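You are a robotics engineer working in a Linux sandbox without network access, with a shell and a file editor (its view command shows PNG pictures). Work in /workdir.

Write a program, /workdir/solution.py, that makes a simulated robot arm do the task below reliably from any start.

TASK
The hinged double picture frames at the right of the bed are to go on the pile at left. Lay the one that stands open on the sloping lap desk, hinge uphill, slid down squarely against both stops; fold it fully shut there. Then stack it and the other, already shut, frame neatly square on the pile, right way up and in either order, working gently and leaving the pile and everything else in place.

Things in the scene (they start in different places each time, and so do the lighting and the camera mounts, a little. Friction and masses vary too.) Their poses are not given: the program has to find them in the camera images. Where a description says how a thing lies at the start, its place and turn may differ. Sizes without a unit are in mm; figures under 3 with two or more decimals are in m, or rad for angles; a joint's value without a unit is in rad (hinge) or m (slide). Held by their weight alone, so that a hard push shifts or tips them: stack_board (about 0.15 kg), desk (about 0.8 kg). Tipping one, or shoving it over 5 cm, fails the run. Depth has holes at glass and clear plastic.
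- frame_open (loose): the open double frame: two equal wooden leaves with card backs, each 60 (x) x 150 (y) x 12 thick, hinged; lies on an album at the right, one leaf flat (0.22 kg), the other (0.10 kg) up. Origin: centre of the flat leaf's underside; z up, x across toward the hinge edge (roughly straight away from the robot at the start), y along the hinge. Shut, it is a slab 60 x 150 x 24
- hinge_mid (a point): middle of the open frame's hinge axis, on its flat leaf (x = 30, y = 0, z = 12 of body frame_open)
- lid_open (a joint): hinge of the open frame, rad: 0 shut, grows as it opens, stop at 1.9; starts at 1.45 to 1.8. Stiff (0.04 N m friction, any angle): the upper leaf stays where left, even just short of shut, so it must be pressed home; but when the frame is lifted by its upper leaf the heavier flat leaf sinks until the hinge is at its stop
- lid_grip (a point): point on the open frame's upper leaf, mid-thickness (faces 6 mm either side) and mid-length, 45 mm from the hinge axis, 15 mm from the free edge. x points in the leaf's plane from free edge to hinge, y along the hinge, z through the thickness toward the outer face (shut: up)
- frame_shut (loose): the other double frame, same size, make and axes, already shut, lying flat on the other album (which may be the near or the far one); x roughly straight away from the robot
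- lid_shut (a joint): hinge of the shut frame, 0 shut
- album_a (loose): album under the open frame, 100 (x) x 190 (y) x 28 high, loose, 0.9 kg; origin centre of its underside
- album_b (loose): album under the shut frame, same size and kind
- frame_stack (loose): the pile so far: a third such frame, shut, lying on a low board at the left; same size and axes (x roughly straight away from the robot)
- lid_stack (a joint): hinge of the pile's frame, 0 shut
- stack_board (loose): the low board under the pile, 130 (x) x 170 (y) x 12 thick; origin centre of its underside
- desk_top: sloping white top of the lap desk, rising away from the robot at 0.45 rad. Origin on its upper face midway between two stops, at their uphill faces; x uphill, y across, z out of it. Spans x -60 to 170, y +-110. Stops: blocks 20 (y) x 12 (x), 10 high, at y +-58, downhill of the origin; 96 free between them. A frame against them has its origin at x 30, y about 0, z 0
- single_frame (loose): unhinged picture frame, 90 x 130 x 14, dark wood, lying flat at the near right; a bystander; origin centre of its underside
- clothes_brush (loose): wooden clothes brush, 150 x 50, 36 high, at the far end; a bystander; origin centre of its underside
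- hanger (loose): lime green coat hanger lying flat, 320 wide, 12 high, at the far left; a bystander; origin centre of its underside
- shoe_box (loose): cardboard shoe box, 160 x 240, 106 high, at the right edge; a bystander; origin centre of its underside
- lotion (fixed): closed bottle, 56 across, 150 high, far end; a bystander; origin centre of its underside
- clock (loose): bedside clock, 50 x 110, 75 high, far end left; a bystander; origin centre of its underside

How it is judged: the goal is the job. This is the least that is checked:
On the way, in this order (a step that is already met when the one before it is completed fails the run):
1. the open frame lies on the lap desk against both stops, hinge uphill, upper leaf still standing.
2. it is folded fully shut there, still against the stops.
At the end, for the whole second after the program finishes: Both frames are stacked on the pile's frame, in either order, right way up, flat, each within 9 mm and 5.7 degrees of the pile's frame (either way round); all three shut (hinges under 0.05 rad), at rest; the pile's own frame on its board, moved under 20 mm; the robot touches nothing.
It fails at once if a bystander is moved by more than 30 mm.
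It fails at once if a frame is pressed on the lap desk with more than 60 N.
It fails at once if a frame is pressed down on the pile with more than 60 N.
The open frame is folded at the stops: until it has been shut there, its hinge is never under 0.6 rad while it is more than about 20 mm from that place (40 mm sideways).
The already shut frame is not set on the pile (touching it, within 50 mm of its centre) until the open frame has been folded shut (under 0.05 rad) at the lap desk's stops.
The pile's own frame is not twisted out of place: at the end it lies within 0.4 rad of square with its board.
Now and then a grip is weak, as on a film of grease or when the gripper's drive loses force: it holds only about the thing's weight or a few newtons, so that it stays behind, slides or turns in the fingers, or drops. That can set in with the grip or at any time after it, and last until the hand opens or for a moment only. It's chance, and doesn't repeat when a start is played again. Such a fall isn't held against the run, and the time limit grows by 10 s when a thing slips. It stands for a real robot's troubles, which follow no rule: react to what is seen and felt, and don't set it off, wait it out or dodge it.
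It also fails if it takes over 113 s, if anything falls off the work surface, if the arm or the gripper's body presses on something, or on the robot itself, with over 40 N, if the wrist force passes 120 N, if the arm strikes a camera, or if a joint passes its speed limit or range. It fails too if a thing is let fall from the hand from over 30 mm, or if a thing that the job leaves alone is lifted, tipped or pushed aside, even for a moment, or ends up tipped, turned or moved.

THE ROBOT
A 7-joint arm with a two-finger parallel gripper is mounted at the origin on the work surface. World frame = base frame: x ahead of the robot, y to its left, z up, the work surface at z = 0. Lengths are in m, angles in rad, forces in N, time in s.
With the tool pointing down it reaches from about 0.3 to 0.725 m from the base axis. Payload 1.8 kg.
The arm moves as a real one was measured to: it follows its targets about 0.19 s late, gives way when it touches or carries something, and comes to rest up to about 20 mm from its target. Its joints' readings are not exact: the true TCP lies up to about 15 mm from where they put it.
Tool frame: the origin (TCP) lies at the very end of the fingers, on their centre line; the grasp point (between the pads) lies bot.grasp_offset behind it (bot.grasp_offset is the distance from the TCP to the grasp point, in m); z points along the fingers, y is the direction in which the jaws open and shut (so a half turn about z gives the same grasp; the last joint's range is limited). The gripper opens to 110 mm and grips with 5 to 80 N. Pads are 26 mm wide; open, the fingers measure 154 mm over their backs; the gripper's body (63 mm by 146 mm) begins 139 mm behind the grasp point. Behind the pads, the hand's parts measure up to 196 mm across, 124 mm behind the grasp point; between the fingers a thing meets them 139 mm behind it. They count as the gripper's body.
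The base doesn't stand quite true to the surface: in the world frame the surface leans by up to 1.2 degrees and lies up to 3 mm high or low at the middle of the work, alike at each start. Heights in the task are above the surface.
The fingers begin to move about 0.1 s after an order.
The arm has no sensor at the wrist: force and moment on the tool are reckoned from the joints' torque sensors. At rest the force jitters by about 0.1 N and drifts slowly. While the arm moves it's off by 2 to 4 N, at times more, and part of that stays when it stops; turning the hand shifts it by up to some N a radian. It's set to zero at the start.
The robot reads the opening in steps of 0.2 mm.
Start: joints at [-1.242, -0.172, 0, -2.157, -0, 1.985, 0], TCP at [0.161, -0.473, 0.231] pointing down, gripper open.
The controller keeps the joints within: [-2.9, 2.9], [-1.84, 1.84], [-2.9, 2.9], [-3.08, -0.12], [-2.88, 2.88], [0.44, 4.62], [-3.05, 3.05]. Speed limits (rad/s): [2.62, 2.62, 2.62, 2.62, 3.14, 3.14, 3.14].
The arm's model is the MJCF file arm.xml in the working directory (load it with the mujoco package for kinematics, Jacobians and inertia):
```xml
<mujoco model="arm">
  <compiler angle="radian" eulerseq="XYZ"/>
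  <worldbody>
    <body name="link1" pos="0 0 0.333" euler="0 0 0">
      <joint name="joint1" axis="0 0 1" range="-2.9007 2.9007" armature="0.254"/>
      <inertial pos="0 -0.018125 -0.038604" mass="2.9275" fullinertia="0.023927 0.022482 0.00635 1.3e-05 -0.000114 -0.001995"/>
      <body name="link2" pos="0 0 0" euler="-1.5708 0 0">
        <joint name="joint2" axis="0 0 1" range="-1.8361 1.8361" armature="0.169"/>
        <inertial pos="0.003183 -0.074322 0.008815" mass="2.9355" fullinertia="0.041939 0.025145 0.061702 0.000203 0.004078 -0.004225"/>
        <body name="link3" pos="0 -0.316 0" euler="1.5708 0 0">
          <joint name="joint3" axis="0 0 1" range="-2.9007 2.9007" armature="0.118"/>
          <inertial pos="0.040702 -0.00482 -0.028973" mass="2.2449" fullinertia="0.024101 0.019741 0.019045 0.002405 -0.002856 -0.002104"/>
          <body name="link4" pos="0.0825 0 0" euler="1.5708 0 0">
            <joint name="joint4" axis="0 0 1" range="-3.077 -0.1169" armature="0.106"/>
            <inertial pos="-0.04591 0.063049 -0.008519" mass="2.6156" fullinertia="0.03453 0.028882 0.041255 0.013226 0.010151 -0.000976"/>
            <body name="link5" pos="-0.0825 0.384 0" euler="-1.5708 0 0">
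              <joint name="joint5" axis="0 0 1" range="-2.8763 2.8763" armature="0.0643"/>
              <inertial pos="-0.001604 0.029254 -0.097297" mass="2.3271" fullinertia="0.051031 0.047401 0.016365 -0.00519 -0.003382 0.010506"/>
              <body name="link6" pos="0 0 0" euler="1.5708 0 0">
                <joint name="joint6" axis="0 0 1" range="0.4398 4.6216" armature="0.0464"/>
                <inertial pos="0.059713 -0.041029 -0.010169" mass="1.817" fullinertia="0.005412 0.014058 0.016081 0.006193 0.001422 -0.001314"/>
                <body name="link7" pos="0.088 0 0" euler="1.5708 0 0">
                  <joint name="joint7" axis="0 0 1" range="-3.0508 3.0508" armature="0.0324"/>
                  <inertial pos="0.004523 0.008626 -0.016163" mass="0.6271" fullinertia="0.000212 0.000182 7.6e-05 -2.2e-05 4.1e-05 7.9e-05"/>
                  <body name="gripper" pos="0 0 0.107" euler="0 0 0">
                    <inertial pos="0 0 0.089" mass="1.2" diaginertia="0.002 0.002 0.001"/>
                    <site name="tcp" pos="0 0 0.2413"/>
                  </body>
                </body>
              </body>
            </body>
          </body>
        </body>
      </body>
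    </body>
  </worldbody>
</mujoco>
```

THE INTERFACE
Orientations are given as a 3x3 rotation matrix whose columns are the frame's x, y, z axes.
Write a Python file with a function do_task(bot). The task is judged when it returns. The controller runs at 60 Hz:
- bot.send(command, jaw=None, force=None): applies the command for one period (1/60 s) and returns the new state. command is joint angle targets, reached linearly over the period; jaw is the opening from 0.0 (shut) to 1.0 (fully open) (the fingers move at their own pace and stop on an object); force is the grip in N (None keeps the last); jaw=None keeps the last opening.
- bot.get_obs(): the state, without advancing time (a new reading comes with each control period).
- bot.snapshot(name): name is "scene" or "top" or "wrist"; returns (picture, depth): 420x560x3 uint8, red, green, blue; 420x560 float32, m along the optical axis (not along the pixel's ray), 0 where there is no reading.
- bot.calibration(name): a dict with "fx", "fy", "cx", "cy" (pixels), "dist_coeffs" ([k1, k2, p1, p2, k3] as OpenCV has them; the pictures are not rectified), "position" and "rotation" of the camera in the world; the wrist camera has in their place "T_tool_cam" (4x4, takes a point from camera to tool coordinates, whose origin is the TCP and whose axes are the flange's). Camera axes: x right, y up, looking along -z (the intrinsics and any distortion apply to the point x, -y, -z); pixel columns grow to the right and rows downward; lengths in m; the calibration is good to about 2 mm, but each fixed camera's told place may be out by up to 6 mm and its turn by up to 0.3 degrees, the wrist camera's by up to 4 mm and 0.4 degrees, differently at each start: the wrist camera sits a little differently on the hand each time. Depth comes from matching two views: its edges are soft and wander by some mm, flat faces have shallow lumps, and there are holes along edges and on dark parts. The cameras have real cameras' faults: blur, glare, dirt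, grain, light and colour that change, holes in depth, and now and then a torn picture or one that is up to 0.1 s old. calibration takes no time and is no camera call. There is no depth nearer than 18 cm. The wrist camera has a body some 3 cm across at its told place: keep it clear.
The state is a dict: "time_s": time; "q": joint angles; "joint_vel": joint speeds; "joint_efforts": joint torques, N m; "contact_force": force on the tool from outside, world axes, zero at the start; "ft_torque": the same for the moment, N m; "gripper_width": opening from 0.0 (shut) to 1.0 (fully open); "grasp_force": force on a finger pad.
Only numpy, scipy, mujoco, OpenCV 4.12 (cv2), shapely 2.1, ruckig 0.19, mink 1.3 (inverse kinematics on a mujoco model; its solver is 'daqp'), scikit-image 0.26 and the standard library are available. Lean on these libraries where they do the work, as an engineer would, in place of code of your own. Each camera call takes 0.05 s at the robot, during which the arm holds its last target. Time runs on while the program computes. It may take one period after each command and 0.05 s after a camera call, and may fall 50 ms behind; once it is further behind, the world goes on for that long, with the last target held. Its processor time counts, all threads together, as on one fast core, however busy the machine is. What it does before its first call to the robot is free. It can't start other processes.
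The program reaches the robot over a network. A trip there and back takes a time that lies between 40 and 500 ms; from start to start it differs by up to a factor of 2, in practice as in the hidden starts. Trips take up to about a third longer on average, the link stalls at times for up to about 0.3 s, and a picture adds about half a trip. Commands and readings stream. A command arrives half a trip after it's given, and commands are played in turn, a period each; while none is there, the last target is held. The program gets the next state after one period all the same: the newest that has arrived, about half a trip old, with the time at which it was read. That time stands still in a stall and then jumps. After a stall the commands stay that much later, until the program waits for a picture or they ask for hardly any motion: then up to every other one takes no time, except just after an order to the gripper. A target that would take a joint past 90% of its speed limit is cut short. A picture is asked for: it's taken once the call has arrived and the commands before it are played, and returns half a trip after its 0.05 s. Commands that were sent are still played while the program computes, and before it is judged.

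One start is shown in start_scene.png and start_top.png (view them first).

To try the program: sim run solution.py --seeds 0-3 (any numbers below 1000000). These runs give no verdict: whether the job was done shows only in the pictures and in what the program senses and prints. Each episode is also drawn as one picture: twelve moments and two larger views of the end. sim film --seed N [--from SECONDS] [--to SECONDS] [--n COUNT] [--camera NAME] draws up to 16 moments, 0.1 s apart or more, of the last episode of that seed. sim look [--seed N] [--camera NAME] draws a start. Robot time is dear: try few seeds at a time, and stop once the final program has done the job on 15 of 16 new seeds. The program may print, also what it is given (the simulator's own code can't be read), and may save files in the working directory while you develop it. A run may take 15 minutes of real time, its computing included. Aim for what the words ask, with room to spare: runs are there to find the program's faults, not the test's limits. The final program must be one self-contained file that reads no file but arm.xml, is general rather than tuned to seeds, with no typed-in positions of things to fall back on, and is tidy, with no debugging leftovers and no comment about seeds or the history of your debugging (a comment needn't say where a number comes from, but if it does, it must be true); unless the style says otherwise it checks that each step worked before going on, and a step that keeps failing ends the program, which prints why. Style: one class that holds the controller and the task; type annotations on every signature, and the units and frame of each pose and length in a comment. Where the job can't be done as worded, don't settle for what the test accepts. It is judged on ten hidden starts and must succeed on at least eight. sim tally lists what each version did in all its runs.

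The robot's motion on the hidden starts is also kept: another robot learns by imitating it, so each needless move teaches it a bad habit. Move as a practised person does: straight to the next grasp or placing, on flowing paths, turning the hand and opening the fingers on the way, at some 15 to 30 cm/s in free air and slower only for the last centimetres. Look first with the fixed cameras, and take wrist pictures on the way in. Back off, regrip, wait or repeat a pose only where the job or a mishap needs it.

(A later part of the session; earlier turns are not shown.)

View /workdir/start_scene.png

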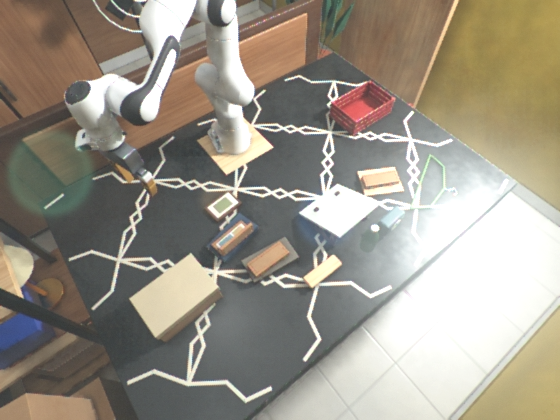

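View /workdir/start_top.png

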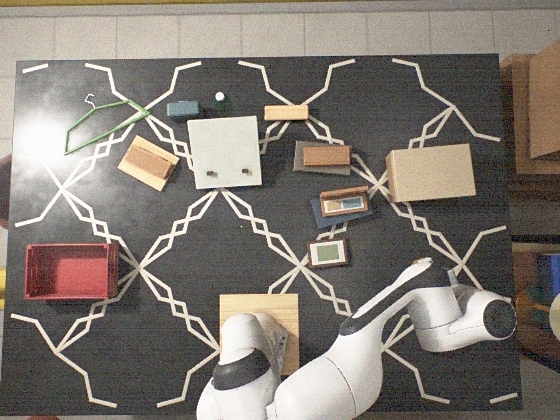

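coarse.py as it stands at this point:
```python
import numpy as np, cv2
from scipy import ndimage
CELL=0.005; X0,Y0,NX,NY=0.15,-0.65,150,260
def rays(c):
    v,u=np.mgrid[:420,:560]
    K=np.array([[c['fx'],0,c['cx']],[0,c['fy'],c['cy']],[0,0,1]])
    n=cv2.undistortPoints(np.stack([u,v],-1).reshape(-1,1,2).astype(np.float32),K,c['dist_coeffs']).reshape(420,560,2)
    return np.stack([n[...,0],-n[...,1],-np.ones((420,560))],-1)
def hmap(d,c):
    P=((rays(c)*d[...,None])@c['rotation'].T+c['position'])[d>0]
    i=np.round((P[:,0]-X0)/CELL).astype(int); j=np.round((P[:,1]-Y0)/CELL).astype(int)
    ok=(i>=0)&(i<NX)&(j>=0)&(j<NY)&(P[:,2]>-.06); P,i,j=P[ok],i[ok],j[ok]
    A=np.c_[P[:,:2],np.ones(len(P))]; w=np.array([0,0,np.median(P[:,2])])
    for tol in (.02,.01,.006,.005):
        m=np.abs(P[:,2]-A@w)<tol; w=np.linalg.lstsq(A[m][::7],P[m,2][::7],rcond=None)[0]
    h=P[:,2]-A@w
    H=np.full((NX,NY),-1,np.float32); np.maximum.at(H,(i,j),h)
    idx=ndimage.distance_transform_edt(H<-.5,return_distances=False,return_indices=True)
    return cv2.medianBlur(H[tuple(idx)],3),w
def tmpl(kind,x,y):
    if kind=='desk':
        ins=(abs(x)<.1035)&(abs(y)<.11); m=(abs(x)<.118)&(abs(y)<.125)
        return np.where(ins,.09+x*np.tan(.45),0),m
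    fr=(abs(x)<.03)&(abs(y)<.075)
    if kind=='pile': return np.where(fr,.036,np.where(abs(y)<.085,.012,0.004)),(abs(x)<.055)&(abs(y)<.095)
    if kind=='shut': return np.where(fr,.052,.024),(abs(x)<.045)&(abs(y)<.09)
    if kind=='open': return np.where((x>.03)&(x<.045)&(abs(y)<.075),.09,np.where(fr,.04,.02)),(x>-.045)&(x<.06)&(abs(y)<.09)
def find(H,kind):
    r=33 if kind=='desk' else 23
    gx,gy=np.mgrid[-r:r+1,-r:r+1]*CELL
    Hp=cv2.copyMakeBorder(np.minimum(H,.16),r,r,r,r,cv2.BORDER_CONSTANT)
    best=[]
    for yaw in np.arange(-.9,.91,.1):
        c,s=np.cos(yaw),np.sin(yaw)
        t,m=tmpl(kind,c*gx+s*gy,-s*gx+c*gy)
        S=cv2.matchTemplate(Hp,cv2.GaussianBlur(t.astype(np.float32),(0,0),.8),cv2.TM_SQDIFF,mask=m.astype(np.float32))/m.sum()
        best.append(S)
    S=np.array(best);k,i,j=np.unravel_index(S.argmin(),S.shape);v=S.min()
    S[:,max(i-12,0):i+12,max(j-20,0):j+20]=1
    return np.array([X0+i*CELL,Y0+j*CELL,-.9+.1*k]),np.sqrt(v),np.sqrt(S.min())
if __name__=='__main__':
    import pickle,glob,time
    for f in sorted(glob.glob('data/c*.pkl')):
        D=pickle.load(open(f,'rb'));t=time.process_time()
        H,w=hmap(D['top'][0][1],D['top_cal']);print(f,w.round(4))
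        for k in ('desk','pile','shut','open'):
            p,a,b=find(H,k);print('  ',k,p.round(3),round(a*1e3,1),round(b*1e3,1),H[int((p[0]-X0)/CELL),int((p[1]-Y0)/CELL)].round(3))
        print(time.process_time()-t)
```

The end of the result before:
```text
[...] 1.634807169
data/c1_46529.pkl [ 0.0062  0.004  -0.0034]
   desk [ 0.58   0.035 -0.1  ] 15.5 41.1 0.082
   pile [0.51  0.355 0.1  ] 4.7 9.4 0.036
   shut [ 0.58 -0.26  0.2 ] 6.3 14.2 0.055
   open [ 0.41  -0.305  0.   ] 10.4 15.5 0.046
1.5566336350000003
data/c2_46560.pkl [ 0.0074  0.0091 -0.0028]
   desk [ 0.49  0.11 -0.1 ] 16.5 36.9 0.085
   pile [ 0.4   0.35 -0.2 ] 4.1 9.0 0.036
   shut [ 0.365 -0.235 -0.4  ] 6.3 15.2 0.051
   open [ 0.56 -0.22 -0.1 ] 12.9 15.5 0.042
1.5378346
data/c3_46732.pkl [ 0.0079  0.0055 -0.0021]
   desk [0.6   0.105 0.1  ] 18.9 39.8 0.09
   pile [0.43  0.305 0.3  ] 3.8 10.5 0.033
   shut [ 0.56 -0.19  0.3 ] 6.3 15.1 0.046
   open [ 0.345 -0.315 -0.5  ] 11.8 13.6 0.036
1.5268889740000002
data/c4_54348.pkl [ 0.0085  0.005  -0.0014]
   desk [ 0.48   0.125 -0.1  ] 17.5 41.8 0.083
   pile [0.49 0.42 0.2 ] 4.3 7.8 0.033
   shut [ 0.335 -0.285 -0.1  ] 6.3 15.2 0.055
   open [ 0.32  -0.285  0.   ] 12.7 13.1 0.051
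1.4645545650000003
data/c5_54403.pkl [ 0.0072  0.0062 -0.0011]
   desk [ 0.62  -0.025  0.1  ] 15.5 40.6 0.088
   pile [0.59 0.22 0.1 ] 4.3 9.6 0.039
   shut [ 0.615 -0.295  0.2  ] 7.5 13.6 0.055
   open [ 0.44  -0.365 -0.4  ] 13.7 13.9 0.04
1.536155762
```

```bash
cd /workdir; cat >> coarse.py <<'E'
E
python - <<'E'
s=open('/workdir/coarse.py').read()
a=s.index('def tmpl');b=s.index("if __name__")
new='''def patch(x0,x1,y0,y1,lo,hi,nx=3,ny=6,slope=0.):
    g=np.stack(np.meshgrid(np.linspace(x0,x1,nx),np.linspace(y0,y1,ny)),-1).reshape(-1,2)
    return np.c_[g,lo+slope*g[:,0],hi+slope*g[:,0],np.full(len(g),1/len(g))]
def ring(hx,hy,lo,hi):
    return [patch(s*hx,s*hx,-hy*.8,hy*.8,lo,hi,1,7) for s in (-1,1)]+[patch(-hx*.6,hx*.6,s*hy,s*hy,lo,hi,4,1) for s in (-1,1)]
PR={'desk':[patch(-.09,.09,-.1,.1,.075,.1,6,6,.483)]*4+ring(.118,.122,-1,.04),
 'pile':[patch(-.02,.02,-.065,.065,.027,.045)]*3+ring(.042,.087,-1,.024)+[patch(s*.045,s*.055,-.06,.06,.006,.022,2) for s in (-1,1)],
 'shut':[patch(-.02,.02,-.065,.065,.043,.062)]*3+ring(.042,.087,-1,.04),
 'open':[patch(-.02,.012,-.065,.065,.03,.05)]*2+[patch(.04,.04,-.065,.065,.06,.115,1,8)]*3+[patch(.072,.072,-.065,.065,-1,.04,1),patch(-.042,-.042,-.06,.06,-1,.034,1)]+[patch(0,.04,s*.09,s*.09,-1,.035,4,1) for s in (-1,1)]}
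C0={'desk':(.075,.1),'pile':(.027,.045),'shut':(.043,.062),'open':(.03,.05)}
def find(H,kind):
    pr=np.vstack(PR[kind]);pr[:,4]/=pr[:,4].sum()
    m=(H>C0[kind][0])&(H<C0[kind][1]);m=ndimage.binary_erosion(m,iterations=2)
    c=np.argwhere(m);Hp=np.pad(H,40).ravel();W=NY+80;base=(c[:,0]+40)*W+c[:,1]+40
    yaws=np.arange(-.9,.91,.06);S=[]
    for yaw in yaws:
        cs,s=np.cos(yaw),np.sin(yaw)
        o=np.round(pr[:,:2]@np.array([[cs,s],[-s,cs]])/CELL).astype(int)
        h=Hp[base[:,None]+o[:,0]*W+o[:,1]]
        S.append(((h>pr[:,2])&(h<pr[:,3]))@pr[:,4])
    S=np.array(S);k,i=np.unravel_index(S.argmax(),S.shape);v=S.max()
    near=np.linalg.norm(c-c[i],axis=1)<8
    kk,ii=np.nonzero((S>v-.04)&near)
    xy=c[ii].mean(0)*CELL+[X0,Y0]
    return np.array([*xy,yaws[kk].mean()]),v,S[:,np.linalg.norm(c-c[i],axis=1)>16].max()
'''
s=s[:a]+new+s[b:].replace('round(a*1e3,1),round(b*1e3,1)','round(a,2),round(b,2)')
open('/workdir/coarse.py','w').write(s)
E
python coarse.py
```

```text
data/c0_46359.pkl [ 0.0058  0.0007 -0.003 ]
   desk [0.484 0.102 0.172] 0.93 0.71 0.087
   pile [0.393 0.327 0.044] 0.98 0.77 0.042
   shut [ 0.329 -0.399 -0.163] 1.0 0.68 0.058
   open [ 0.509 -0.356  0.08 ] 1.0 0.72 0.036
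0.26922960399999984
data/c1_46529.pkl [ 0.0062  0.004  -0.0034]
   desk [ 0.58   0.037 -0.108] 0.92 0.68 0.084
   pile [0.507 0.355 0.031] 0.97 0.76 0.035
   shut [ 0.579 -0.259  0.281] 1.0 0.67 0.055
   open [ 0.405 -0.303  0.011] 1.0 0.69 0.044
0.09306997999999989
data/c2_46560.pkl [ 0.0074  0.0091 -0.0028]
   desk [ 0.492  0.11  -0.051] 0.94 0.71 0.091
   pile [ 0.399  0.346 -0.151] 1.0 0.74 0.032
   shut [ 0.365 -0.233 -0.429] 1.0 0.69 0.051
   open [ 0.554 -0.222 -0.098] 1.0 0.73 0.04
0.08139605299999997
data/c3_46732.pkl [ 0.0079  0.0055 -0.0021]
   desk [0.596 0.101 0.035] 0.89 0.68 0.09
   pile [0.429 0.305 0.319] 1.0 0.76 0.031
   shut [ 0.559 -0.187  0.321] 1.0 0.63 0.048
   open [ 0.342 -0.312 -0.561] 1.0 0.73 0.036
0.09387291600000003
data/c4_54348.pkl [ 0.0085  0.005  -0.0014]
   desk [ 0.478  0.125 -0.12 ] 0.96 0.71 0.083
   pile [0.49  0.42  0.226] 0.99 0.78 0.033
   shut [ 0.336 -0.284 -0.109] 1.0 0.7 0.059
   open [ 0.569 -0.298 -0.321] 1.0 0.69 0.037
0.08812428999999988
data/c5_54403.pkl [ 0.0072  0.0062 -0.0011]
   desk [ 0.622 -0.023  0.102] 0.93 0.65 0.092
   pile [0.591 0.222 0.063] 1.0 0.77 0.038
   shut [ 0.615 -0.295  0.14 ] 1.0 0.67 0.055
   open [ 0.435 -0.362 -0.414] 1.0 0.72 0.04
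0.08861432800000002
```

```bash
cd /workdir; python - <<'E'
s=open('coarse.py').read()
s=s[:s.index("if __name__")]
s+='''
import mujoco, mink, pickle, time
from scipy.spatial.transform import Rotation as Ro, Slerp
M=mujoco.MjModel.from_xml_path('arm.xml'); cfg=mink.Configuration(M)
ft=mink.FrameTask('tcp','site',1.,.5,lm_damping=1e-3); pt=mink.PostureTask(M,np.array([0,0,.02,0,0,0,0.]))
pt.set_target(np.zeros(7)); lim=[mink.ConfigurationLimit(M)]
def ik(p,R):
    ft.set_target(mink.SE3.from_rotation_and_translation(mink.SO3.from_matrix(R),p))
    for _ in range(2): cfg.integrate_inplace(mink.solve_ik(cfg,[ft,pt],1.,'daqp',1e-8,limits=lim),1.)
    return cfg.q.copy()
G=np.array([[0,-1,0],[-1,0,0],[0,0,-1.]])
def do_task(bot):
    o=bot.get_obs(); cfg.update(o['q']); T=cfg.get_transform_frame_to_world('tcp','site').as_matrix()
    st=[T[:3,3].copy(),T[:3,:3].copy()]; log=[];pics=[]
    im,d=bot.snapshot('top'); H,w=hmap(d,bot.calibration('top'))
    F={k:find(H,k)[0] for k in PR}; print(F)
    def send(q,jaw=None):
        o=bot.send(q,jaw); log.append((q,o)); return o
    def go(p,R,T,hold=1.,jaw=None):
        sl=Slerp([0,1],Ro.from_matrix([st[1],R])); n=int(T*60)
        for k in range(1,n+1):
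            u=k/n; s=u**3*(10-15*u+6*u*u); send(ik(st[0]+(p-st[0])*s,sl(min(s,1)).as_matrix()),jaw)
        st[:]=[p,R]
        for k in range(int(hold*60)): send(cfg.q.copy())
    def snap(n):
        pics.append((n,len(log),bot.snapshot('wrist'),bot.get_obs()))
    def tool(k,tilt=0): return Ro.from_euler('ZY',[F[k][2],-tilt]).as_matrix()@G
    def at(k,dx,dy,z): return np.r_[F[k][:2],z]+Ro.from_euler('z',F[k][2]).apply([dx,dy,0])
    snap('start')
    go(at('open',.03,0,.18),tool('open'),2.2);snap('open')
    go(at('open',.03,0,.13),tool('open'),.8);snap('open2')
    go(at('shut',0,0,.15),tool('shut'),1.4);snap('shut')
    go(at('desk',-.03,0,.2),tool('desk'),2.);snap('desk')
    go(at('desk',-.05,0,.16),tool('desk',.45),1.5);snap('desk2')
    go(at('desk',-.05,0,.17),tool('desk'),1.5,0)
    go(at('pile',-.09,0,.13),tool('pile'),1.8,jaw=.55);snap('pile')
    go(at('pile',0,0,.08),tool('pile'),1.);snap('pile2')
    p=st[0].copy()
    for ax in range(3):
        e=np.eye(3)[ax]*.025
        go(p+e,st[1],1.2,.4);snap('r+');go(p,st[1],1.2,.4);snap('r-')
    go(p+[0,0,.05],st[1],.8,1.,jaw=0.);snap('closed')
    pickle.dump(dict(log=log,pics=pics,F=F,w=w,cal=bot.calibration('wrist')),open(f'data/e{int(time.time()*1000)%1000000}.pkl','wb'))
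'''
open('exp.py','w').write(s)
E
sim run exp.py --seeds 0-1; ls data pics
```

```text
seed 0: ran (36.37 s, 0.23 s of it while the program computed)
  peaks (forces smoothed over 0.04 s; joint_speed as a share of its limit): {'wrist_N': 1.44, 'joint_speed': 0.31}
  printed:
    {'desk': array([ 0.5805,  0.037 , -0.108 ]), 'pile': array([0.50666667, 0.3547619 , 0.03142857]), 'shut': array([ 0.57863636, -0.25863636,  0.28090909]), 'open': array([ 0.40477273, -0.30272727,  0.01090909])}
seed 1: ran (37.92 s, 0.12 s of it while the program computed)
  peaks (forces smoothed over 0.04 s; joint_speed as a share of its limit): {'wrist_N': 1.29, 'joint_speed': 0.37}
  printed:
    {'desk': array([ 0.49230769,  0.10961538, -0.05076923]), 'pile': array([ 0.39904762,  0.34619048, -0.15142857]), 'shut': array([ 0.3652381 , -0.23261905, -0.42857143]), 'open': array([ 0.55388889, -0.22152778, -0.09833333])}
seed 0 drawn, picture: /workdir/pics/film_8_0.png
seed 1 drawn, picture: /workdir/pics/film_8_1.png
2 run
data:
c0_46359.pkl
c1_46529.pkl
c2_46560.pkl
c3_46732.pkl
c4_54348.pkl
c5_54403.pkl
e560240.pkl
e562376.pkl

pics:
a.png
b.png
film_8_0.png
film_8_1.png
look_1.png
w.png
```

View /workdir/pics/film_8_0.png

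```bash
cd /workdir; python -c "import matplotlib; print(matplotlib.__version__)"; cat > an.py <<'E'
import pickle,glob,cv2,numpy as np,mujoco
from coarse import rays
np.set_printoptions(precision=4,suppress=True,linewidth=170)
M=mujoco.MjModel.from_xml_path('arm.xml');Dt=mujoco.MjData(M)
def fk(q):
    Dt.qpos[:]=q;mujoco.mj_kinematics(M,Dt);T=np.eye(4);T[:3,3]=Dt.site_xpos[0];T[:3,:3]=Dt.site_xmat[0].reshape(3,3);return T
if __name__=='__main__':
  for n,f in enumerate(sorted(glob.glob('data/e*.pkl'))):
    D=pickle.load(open(f,'rb'));ims=[]
    for name,k,(im,d),o in D['pics']:
        if k:
            q=D['log'][k-1][0];print(name.ljust(7),(o['q']-q)*1e3,((fk(o['q'])-fk(q))[:3,3]*1e3).round(1),o['contact_force'].round(1))
        T=fk(o['q'])@D['cal']['T_tool_cam'];P=(rays(D['cal'])*d[...,None])@T[:3,:3].T+T[:3,3]
        h=cv2.applyColorMap(np.clip((P[...,2]+.02)/.16*255,0,255).astype(np.uint8),cv2.COLORMAP_TURBO);h[d==0]=0
        if name[0]!='r' and name!='start':ims.append(np.hstack([im[...,::-1],h]))
    cv2.imwrite(f'pics/e{n}.png',np.vstack([np.hstack(ims[i:i+2]) for i in range(0,8,2)]))
E
python an.py
```

View /workdir/pics/e0.png

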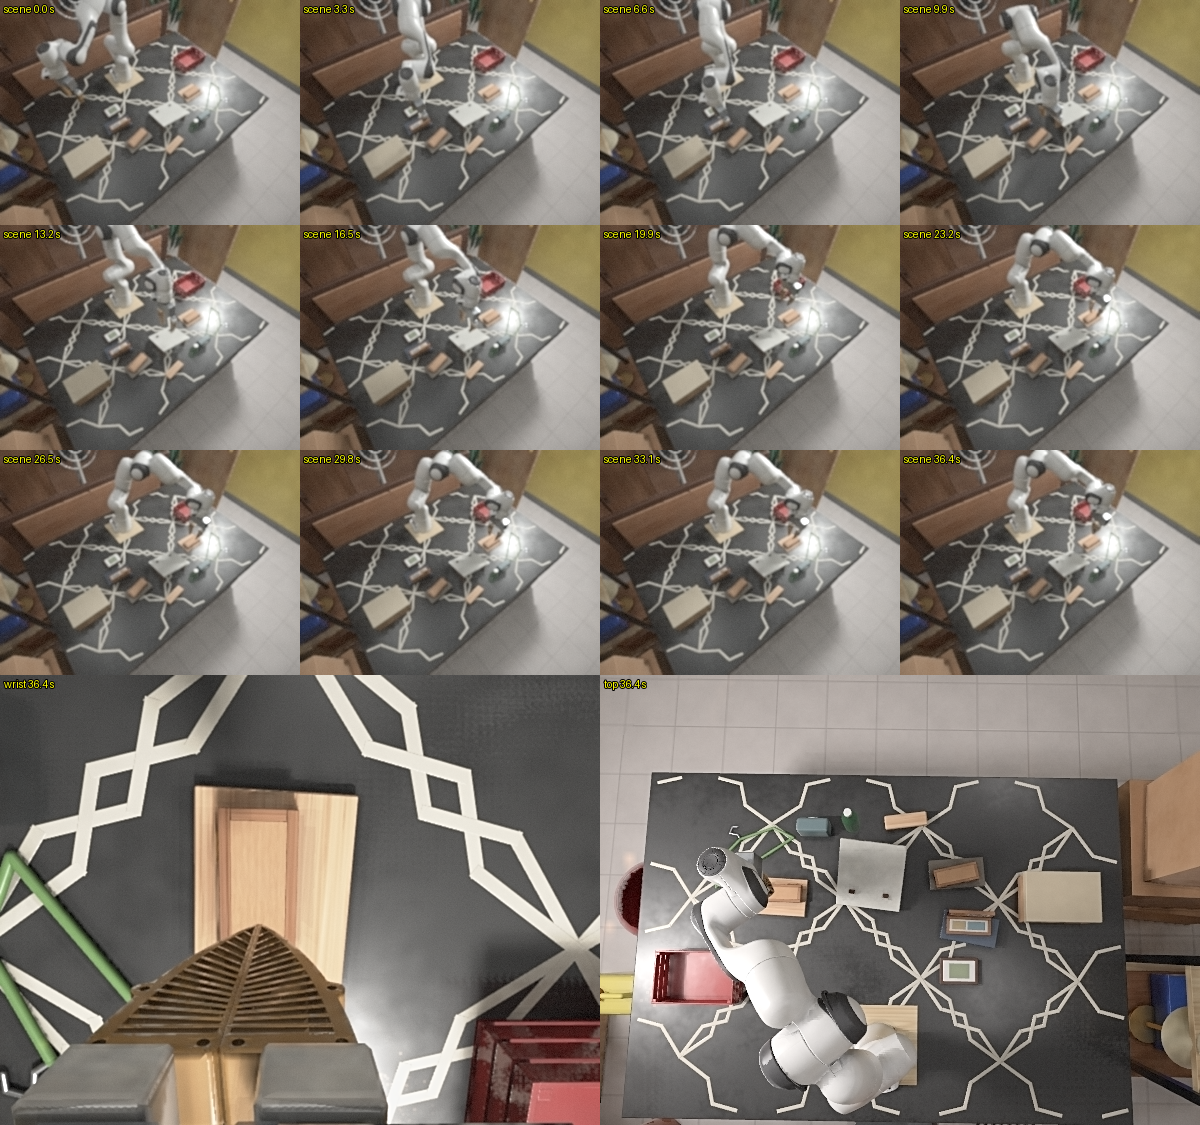

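```text
open    [ -8.8006  -7.6022   8.0277 -14.4514   0.0052  -7.3045 -10.055 ] [-7.   4.3 -3.2] [ 1.1 -0.8 -1.3]
open2   [ -8.8064  10.5008   8.0388   7.2559   0.0093 -16.5803  -9.9135] [-3.6  2.1 -3.8] [ 0.1 -0.5 -0.4]
shut    [ -5.5931  -9.4475   8.0007 -28.1484   0.0124  31.5719  16.6463] [ 0.4  1.7 -4.3] [ 0.7  1.2 -1.7]
desk    [-8.3843 26.5664  8.0398 13.3187  0.0147 17.003  -9.8796] [ 8.3  0.5 -7. ] [ 1.6 -1.5 -0.3]
desk2   [ -2.9374  25.7266   8.0404  18.1949  22.6503 -22.5703 -21.2116] [-1.8  0.6 -8.7] [ 1.1 -1.1  0.5]
pile    [ -9.1226  -7.1629   8.7338 -13.9241 -12.047  -10.6865  -5.0709] [-5.4 -8.3 -3.2] [ 1.4 -1.9 -1. ]
pile2   [  1.756   -3.0813  -1.6794 -12.7042 -12.0464  -3.8489  20.1595] [-4.4 -6.3 -4. ] [ 1.6 -1.  -1.7]
r+      [  4.7917 -10.0953  -1.6741 -28.3031 -12.0482  26.766   21.9196] [-1.9 -2.1 -3.7] [ 0.6 -0.7 -0.6]
r-      [ -3.1792  28.9236  -1.6787  24.0036 -12.041   -3.8512  -0.515 ] [ 6.4 -2.5 -7.8] [ 1.8 -0.1 -1.2]
r+      [ -3.5102 -10.7259  -1.6835 -25.9759 -12.0508  17.5974  -8.2503] [-0.2 -7.6 -3.1] [-0.2 -3.  -1.5]
r-      [  4.7415  29.5491  -1.6759  24.2229 -12.0548  -3.8526  21.7672] [ 3.6  1.6 -8.1] [ 1.2  0.2 -0.8]
r+      [  4.7297  20.3069  -1.68     2.9942 -12.0458  23.2515  21.7021] [ 4.5  2.1 -9.2] [ 2.6  0.1 -1.9]
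r-      [  4.7361   2.72    -1.6844   7.001  -12.051  -24.9843  21.7003] [-4.2 -4.  -0.7] [ 2.1 -0.5  0.9]
closed  [  4.7364   8.8399  -1.6783  -6.2374 -12.0423  22.2113  21.3609] [ 3.   0.8 -6.3] [ 1.5 -0.2 -1.3]
open    [ -9.6233  -8.4516  10.5609 -27.4202   0.012   30.1981  -9.3554] [-0.   0.9 -4.9] [-2.3  1.8 -0.6]
open2   [ -9.6136  10.1241  10.5429   7.9624   0.0105 -17.5993  -9.0802] [-3.7  2.4 -4.2] [-2.   0.8  2.6]
shut    [  6.9895  19.2957  -5.4889  15.6825   0.0084 -21.3948  -8.373 ] [-2.   2.5 -3.2] [-0.9 -0.5  1.8]
desk    [-11.0633  -4.5417   9.3607 -23.0385   0.0135  28.3777  -9.2274] [ 0.1 -1.2 -6. ] [-0.5 -1.9 -0.2]
desk2   [ -8.1763  24.9975   9.354   14.9966  21.9635 -21.3652 -22.0427] [-2.5 -3.1 -7.5] [-2.4  1.4 -0.1]
pile    [ -8.8346  -6.4682   6.1194 -12.1802 -11.8845 -13.0481  -6.9714] [ -3.2 -10.   -3.3] [-0.6 -3.3  0.3]
pile2   [  2.9387  -0.9166  -3.5764  -8.8396 -11.8796  -9.9003  20.1158] [-4.5 -7.4 -4. ] [-2.   0.1  0.9]
r+      [  7.342   -7.9797  -3.5807 -19.3881 -11.8837   7.9646  22.7297] [-4.4 -4.  -3.1] [-1.9  0.3  0.2]
r-      [ -4.6075  28.8077  -2.7053  21.3943 -11.8824  -9.906   -7.207 ] [ 4.9 -3.9 -7.2] [ 1.1  1.1 -0.9]
r+      [ -4.5832  -8.5814  -2.6719 -19.2903 -11.8912   5.601   -9.0942] [-0.6 -9.1 -2.9] [ 0.  -0.3 -0.1]
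r-      [  6.4852  29.1537  -2.6724  21.6671 -11.8834  -9.9009  22.6254] [ 1.1  0.6 -7.3] [-0.6  1.6 -0.3]
r+      [  6.4879  20.4922  -2.672    0.078  -11.8875  24.0839  22.5665] [ 3.   2.2 -8.7] [-2.6  0.6 -1.6]
r-      [  6.4859   3.7037  -2.6731   6.9892 -11.8845 -25.0125  22.569 ] [-4.1 -4.  -1.1] [-2.9  0.1  0.8]
closed  [  6.4798  10.6321  -2.676   -6.1545 -11.881   22.4499  22.2192] [ 2.2  1.2 -6.3] [-2.6  0.3 -0.8]
Traceback (most recent call last):
  File "<string>", line 1, in <module>
    import matplotlib; print(matplotlib.__version__)
    ^^^^^^^^^^^^^^^^^
ModuleNotFoundError: No module named 'matplotlib'
```

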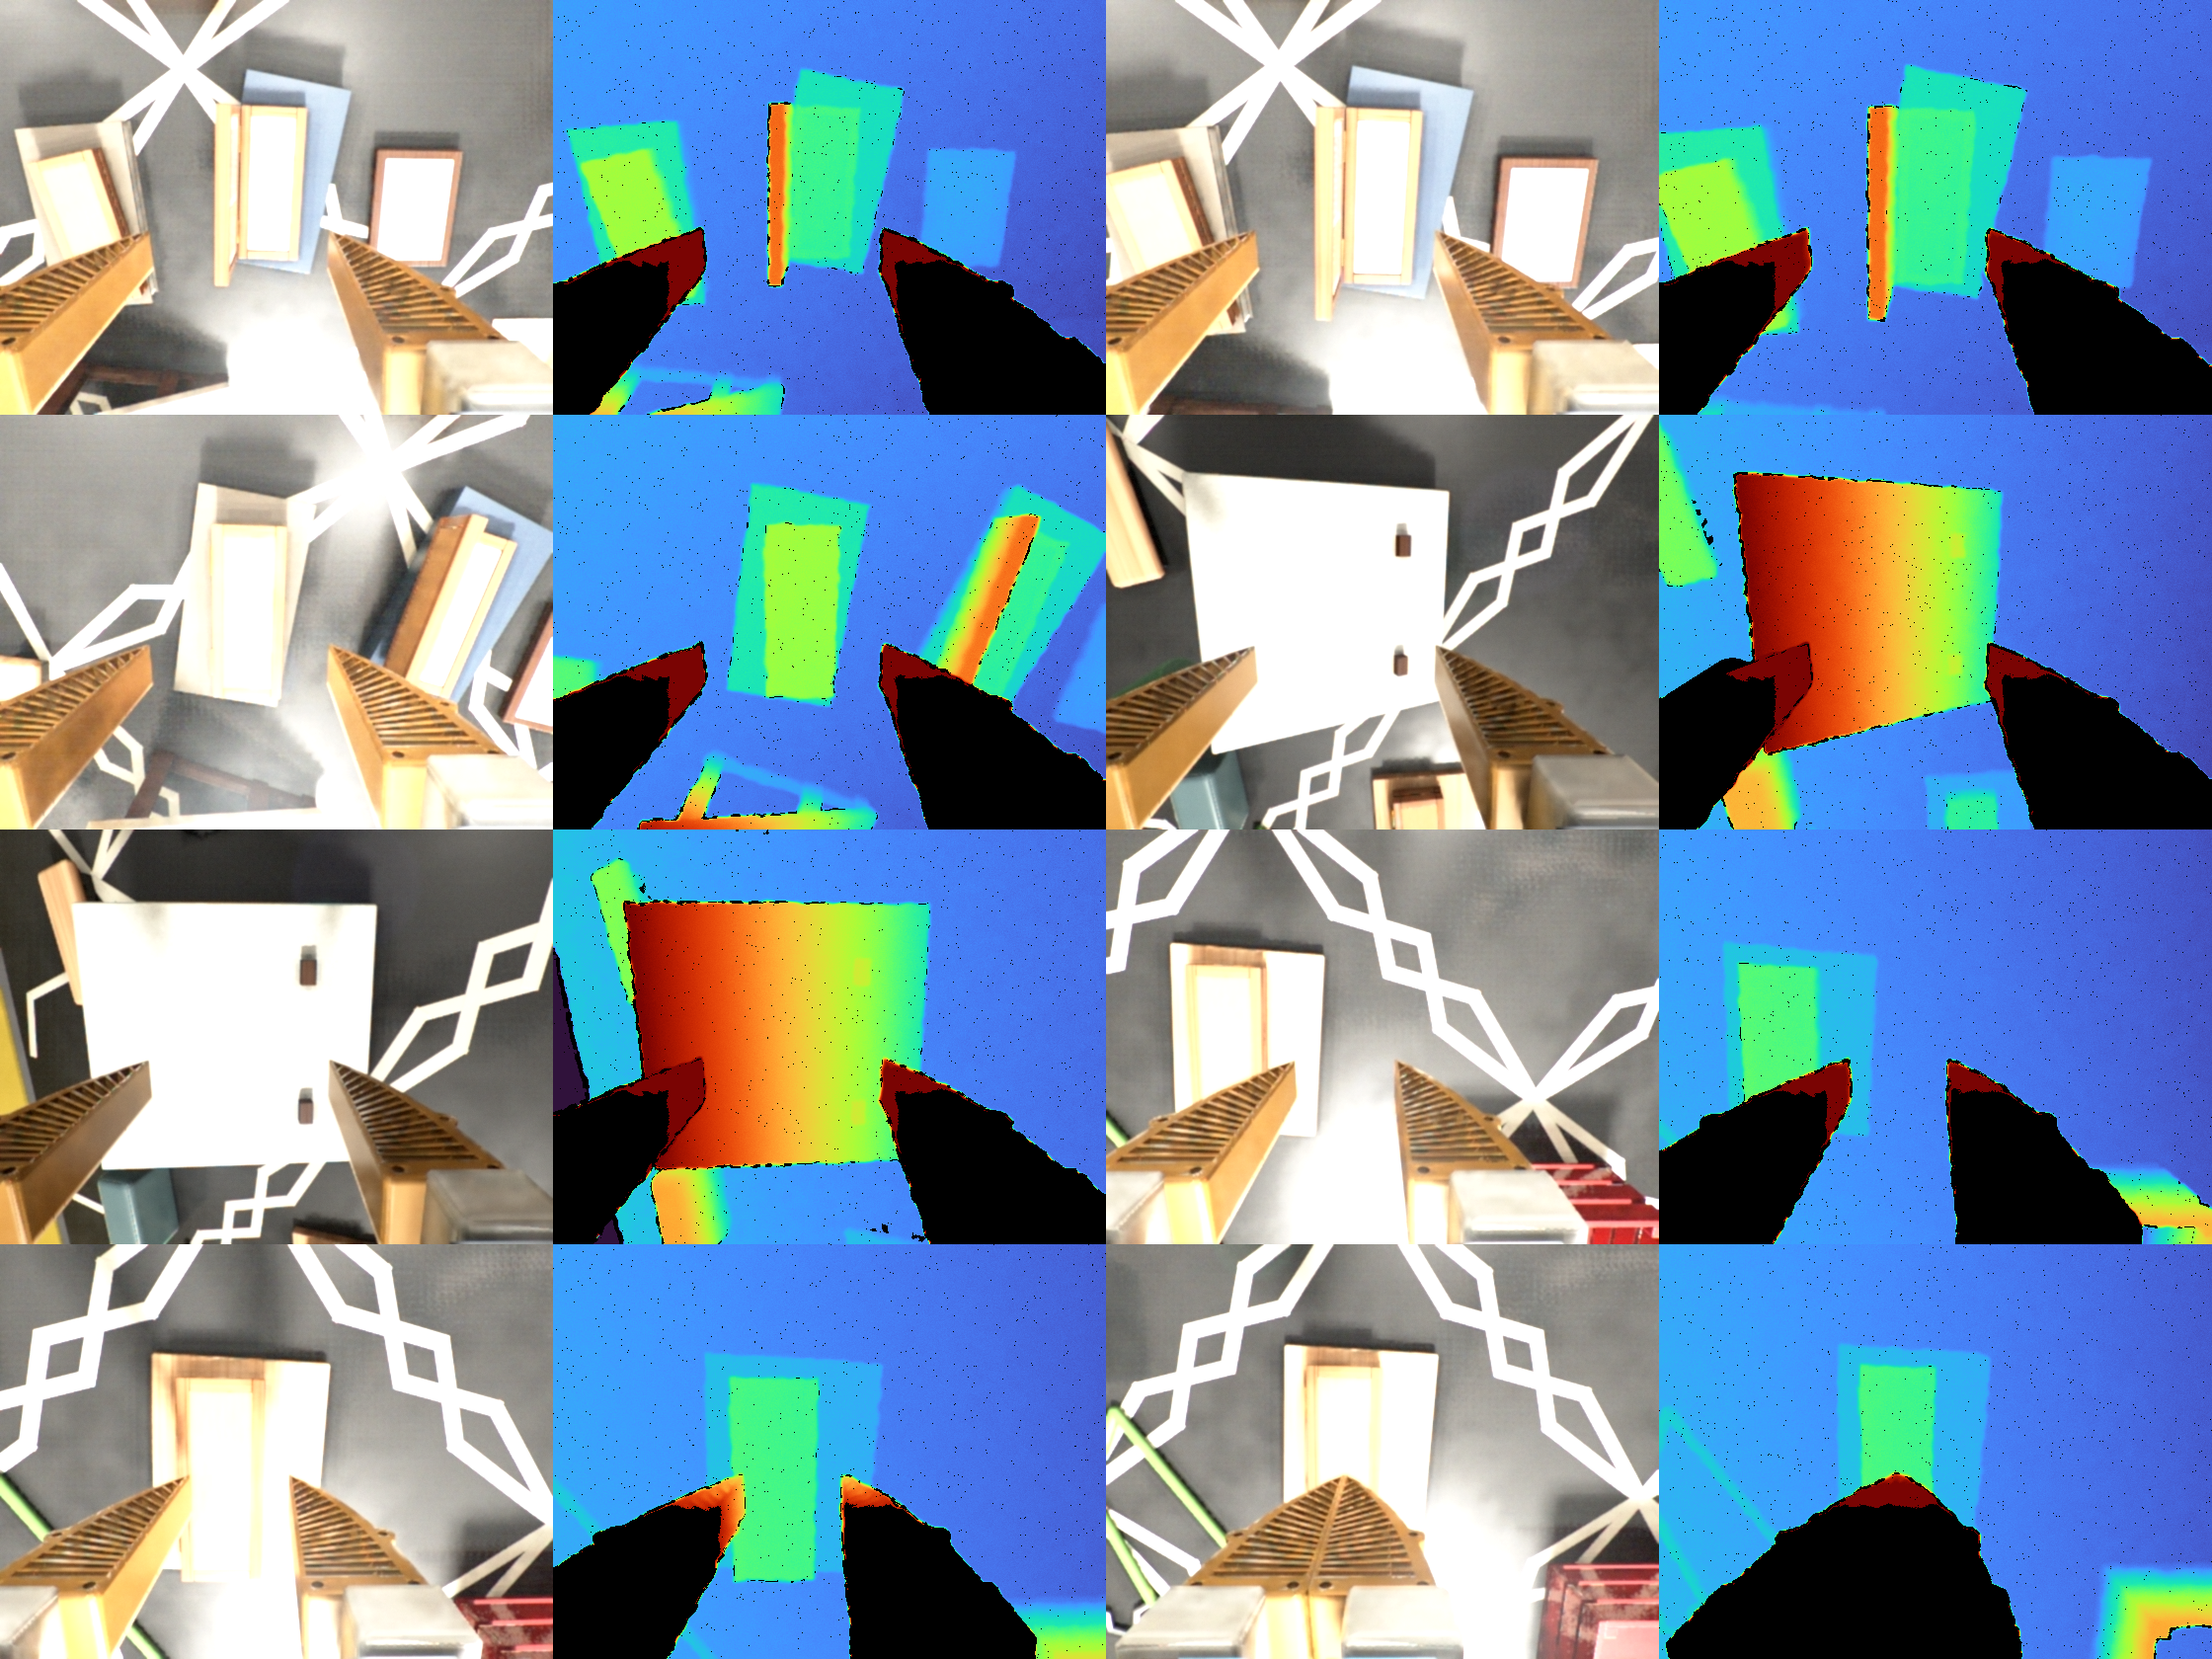

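```bash
cd /workdir; cat > plot.py <<'E'
import numpy as np,cv2
COL=[(200,0,0),(0,140,0),(0,0,220),(0,150,200),(180,0,180),(150,150,0),(0,0,0)]
def plot(name,panels,W=1800,Hh=200,marks=()):
    out=[]
    for title,t,ys in panels:
        im=np.full((Hh,W,3),255,np.uint8);ys=np.array(ys).reshape(len(t),-1);lo,hi=np.nanmin(ys),np.nanmax(ys)+1e-9
        X=lambda t_:((np.asarray(t_)-t[0])/(t[-1]-t[0])*(W-70)+65).astype(int);Y=lambda y:(Hh-12-(np.asarray(y)-lo)/(hi-lo)*(Hh-24)).astype(int)
        st=10**np.floor(np.log10((hi-lo)/2));st*=(2 if (hi-lo)/st>8 else 1)
        for y in np.arange(np.ceil(lo/st)*st,hi,st):
            cv2.line(im,(65,int(Y(y))),(W,int(Y(y))),(225,225,225));cv2.putText(im,f'{y:.3g}',(2,int(Y(y))+4),0,.4,(0,0,0))
        for s in range(int(t[0])+1,int(t[-1])+1):
            cv2.line(im,(int(X(s)),0),(int(X(s)),Hh),(225,225,225));cv2.putText(im,str(s),(int(X(s)),Hh-2),0,.35,(0,0,0))
        for i in range(ys.shape[1]): cv2.polylines(im,[np.c_[X(t),Y(ys[:,i])].astype(np.int32)],False,COL[i%7],1,cv2.LINE_AA)
        cv2.putText(im,title,(70,12),0,.45,(0,0,0));cv2.line(im,(0,Hh-1),(W,Hh-1),(0,0,0));out.append(im)
    cv2.imwrite(name,np.vstack(out))
E
cat > idn.py <<'E'
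from an import *
from plot import plot
from scipy.optimize import least_squares
from scipy.signal import savgol_filter
data=[]
for f in sorted(glob.glob('data/e*.pkl')):
    D=pickle.load(open(f,'rb'));L=D['log'];ks=[p[1] for p in D['pics']]
    c=np.array([l[0] for l in L]);t=np.array([l[1]['time_s'] for l in L]);q=np.array([l[1]['q'] for l in L]);v=np.array([l[1]['joint_vel'] for l in L])
    F=np.array([l[1]['contact_force'] for l in L])
    print(np.round(np.diff(t)*60,1)[:60], np.unique(np.round(np.diff(t)*60,0),return_counts=True))
    data.append((c,t,q,v,ks))
    k=np.arange(len(t))/60
plot('pics/p.png',[('e',k,(q-c)*1e3),('v',k,v),('F',k,F),('t-k',k,t-k),('w',k,[l[1]['gripper_width'] for l in L])],Hh=260)
def build(dl):
  R=[]
  for (c,t,q,v,ks),d in zip(data,dl):
    for a,b in zip(ks[:-1],ks[1:]):
        kk=np.arange(a,b);t0=np.percentile((t[a:b]-kk/60)[15:],80)
        tc=t0+kk/60+d
        tu,iu=np.unique(t[a:b],return_index=True);iu+=a
        acc=np.gradient(savgol_filter(v[iu],7,2,axis=0),tu,axis=0)
        for i,ac in zip(iu[::2],acc[::2]):
            cc=np.array([np.interp(t[i],tc,c[a:b,j]) for j in range(7)])
            Dt.qpos[:]=q[i];Dt.qvel[:]=0;mujoco.mj_forward(M,Dt);J=np.zeros((6,7));mujoco.mj_jac(M,Dt,J[:3],J[3:],Dt.xpos[-1],M.nbody-1)
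            Ma=np.zeros(7);mujoco.mj_mulM(M,Dt,Ma,ac)
            R.append((cc-q[i],v[i],Ma,J,Dt.qfrc_bias.copy()))
  return [np.array(x) for x in zip(*R)]
def res(p,B):
    e,v,Ma,J,g=B
    Kq,Dq,fr,off=p[:7],p[7:14],p[14:21],p[21:28];Kx=np.repeat(p[28:30],3);Dx=np.repeat(p[30:32],3)
    tau=Kq*e-Dq*v+np.einsum('nij,ni->nj',J,Kx*np.einsum('nij,nj->ni',J,e)-Dx*np.einsum('nij,nj->ni',J,v))-Ma-off
    r=np.where(abs(v)>.02,tau-fr*np.sign(v),np.sign(tau)*np.maximum(abs(tau)-fr*1.2,0))
    return r,tau
p0=np.r_[40,30,50,25,35,25,10,4,6,5,5,3,2,1,[.5]*7,[0]*7,750,15,37,2]
if __name__=='__main__':
  for K in (400,750):
   for d in (.08,.12,.16,.2,.24):
    B=build([d,d]);p=p0.copy();p[28]=K
    def f(x): p[14:28]=x;return res(p,B)[0].ravel()
    s=least_squares(f,p0[14:28]);r=f(s.x).reshape(-1,7);n=len(r)//2
    print(K,d,r[:n].std().round(3),r[n:].std().round(3),s.x.round(2))
E
python idn.py
```

View /workdir/pics/p.png

```text
[1.5 1.  0.5 1.  2.  0.  1.  1.  1.  1.5 1.5 0.  0.  0.  3.  1.  1.5 1.  1.5 0.5 1.  1.5 1.  0.  1.  2.  0.5 0.5 1.  1.5 1.  1.  1.  1.  0.  1.  2.  0.5 1.  1.5 1.  0.
 1.  2.  1.5 1.  0.  1.  2.  1.  1.  0.5 1.  1.  1.  1.  1.  1.5 0.5 1. ] (array([ 0.,  1.,  2.,  3.,  5.,  6., 11., 12., 15., 16., 17., 20., 24.]), array([ 320, 1307,  180,    8,    1,    1,    1,    2,    2,    6,    5,    1,    1]))
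[1.  2.5 1.  1.  1.  0.5 1.  1.  1.5 1.  1.  1.  1.  1.  1.  1.  1.  0.5 1.  1.  1.  1.  1.  0.5 1.  1.  2.  1.  1.  1.  1.  0.5 1.  1.  1.  1.  1.  1.5 1.  1.  1.  1.
 1.  0.  0.  2.  0.5 1.  1.  0.5 1.  1.  3.  1.  1.  1.  1.  1.  1.  0.5] (array([ 0.,  1.,  2.,  3.,  5.,  9., 22., 23., 24., 25., 26.]), array([ 194, 1501,  109,   16,    1,    1,    6,    2,    3,    1,    1]))
400 0.08 1.233 1.803 [ 5.98  2.9   9.42  2.58  2.63  1.53  0.91  2.67 -1.66  4.93  0.9  -0.23  0.25  0.27]
400 0.12 0.973 1.486 [ 5.02  2.56  7.67  2.25  2.3   1.38  0.8   2.18 -1.63  4.05  0.89 -0.18  0.24  0.21]
400 0.16 0.731 1.173 [ 4.03  2.2   5.92  1.89  1.95  1.22  0.69  1.67 -1.59  3.17  0.88 -0.14  0.23  0.15]
400 0.2 0.528 0.869 [ 3.01  1.83  4.21  1.51  1.58  1.05  0.57  1.17 -1.56  2.29  0.87 -0.09  0.22  0.09]
400 0.24 0.42 0.583 [ 1.96  1.43  2.61  1.11  1.21  0.88  0.45  0.66 -1.53  1.37  0.88 -0.05  0.21  0.03]
750 0.08 2.46 3.284 [11.38  4.65 21.13  4.75  2.94  1.06  0.91  5.14 -2.67 11.9   1.48  0.06  0.51  0.27]
750 0.12 2.029 2.798 [ 9.82  4.17 17.94  4.23  2.55  0.94  0.8   4.32 -2.62 10.24  1.46  0.06  0.48  0.21]
750 0.16 1.611 2.315 [ 8.21  3.67 14.77  3.67  2.15  0.84  0.69  3.49 -2.57  8.54  1.45  0.06  0.45  0.15]
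750 0.2 1.215 1.839 [ 6.54  3.15 11.63  3.09  1.74  0.73  0.57  2.66 -2.52  6.81  1.44  0.06  0.42  0.09]
750 0.24 0.868 1.376 [ 4.83  2.62  8.54  2.47  1.33  0.65  0.45  1.82 -2.48  5.08  1.45  0.06  0.4   0.03]
```

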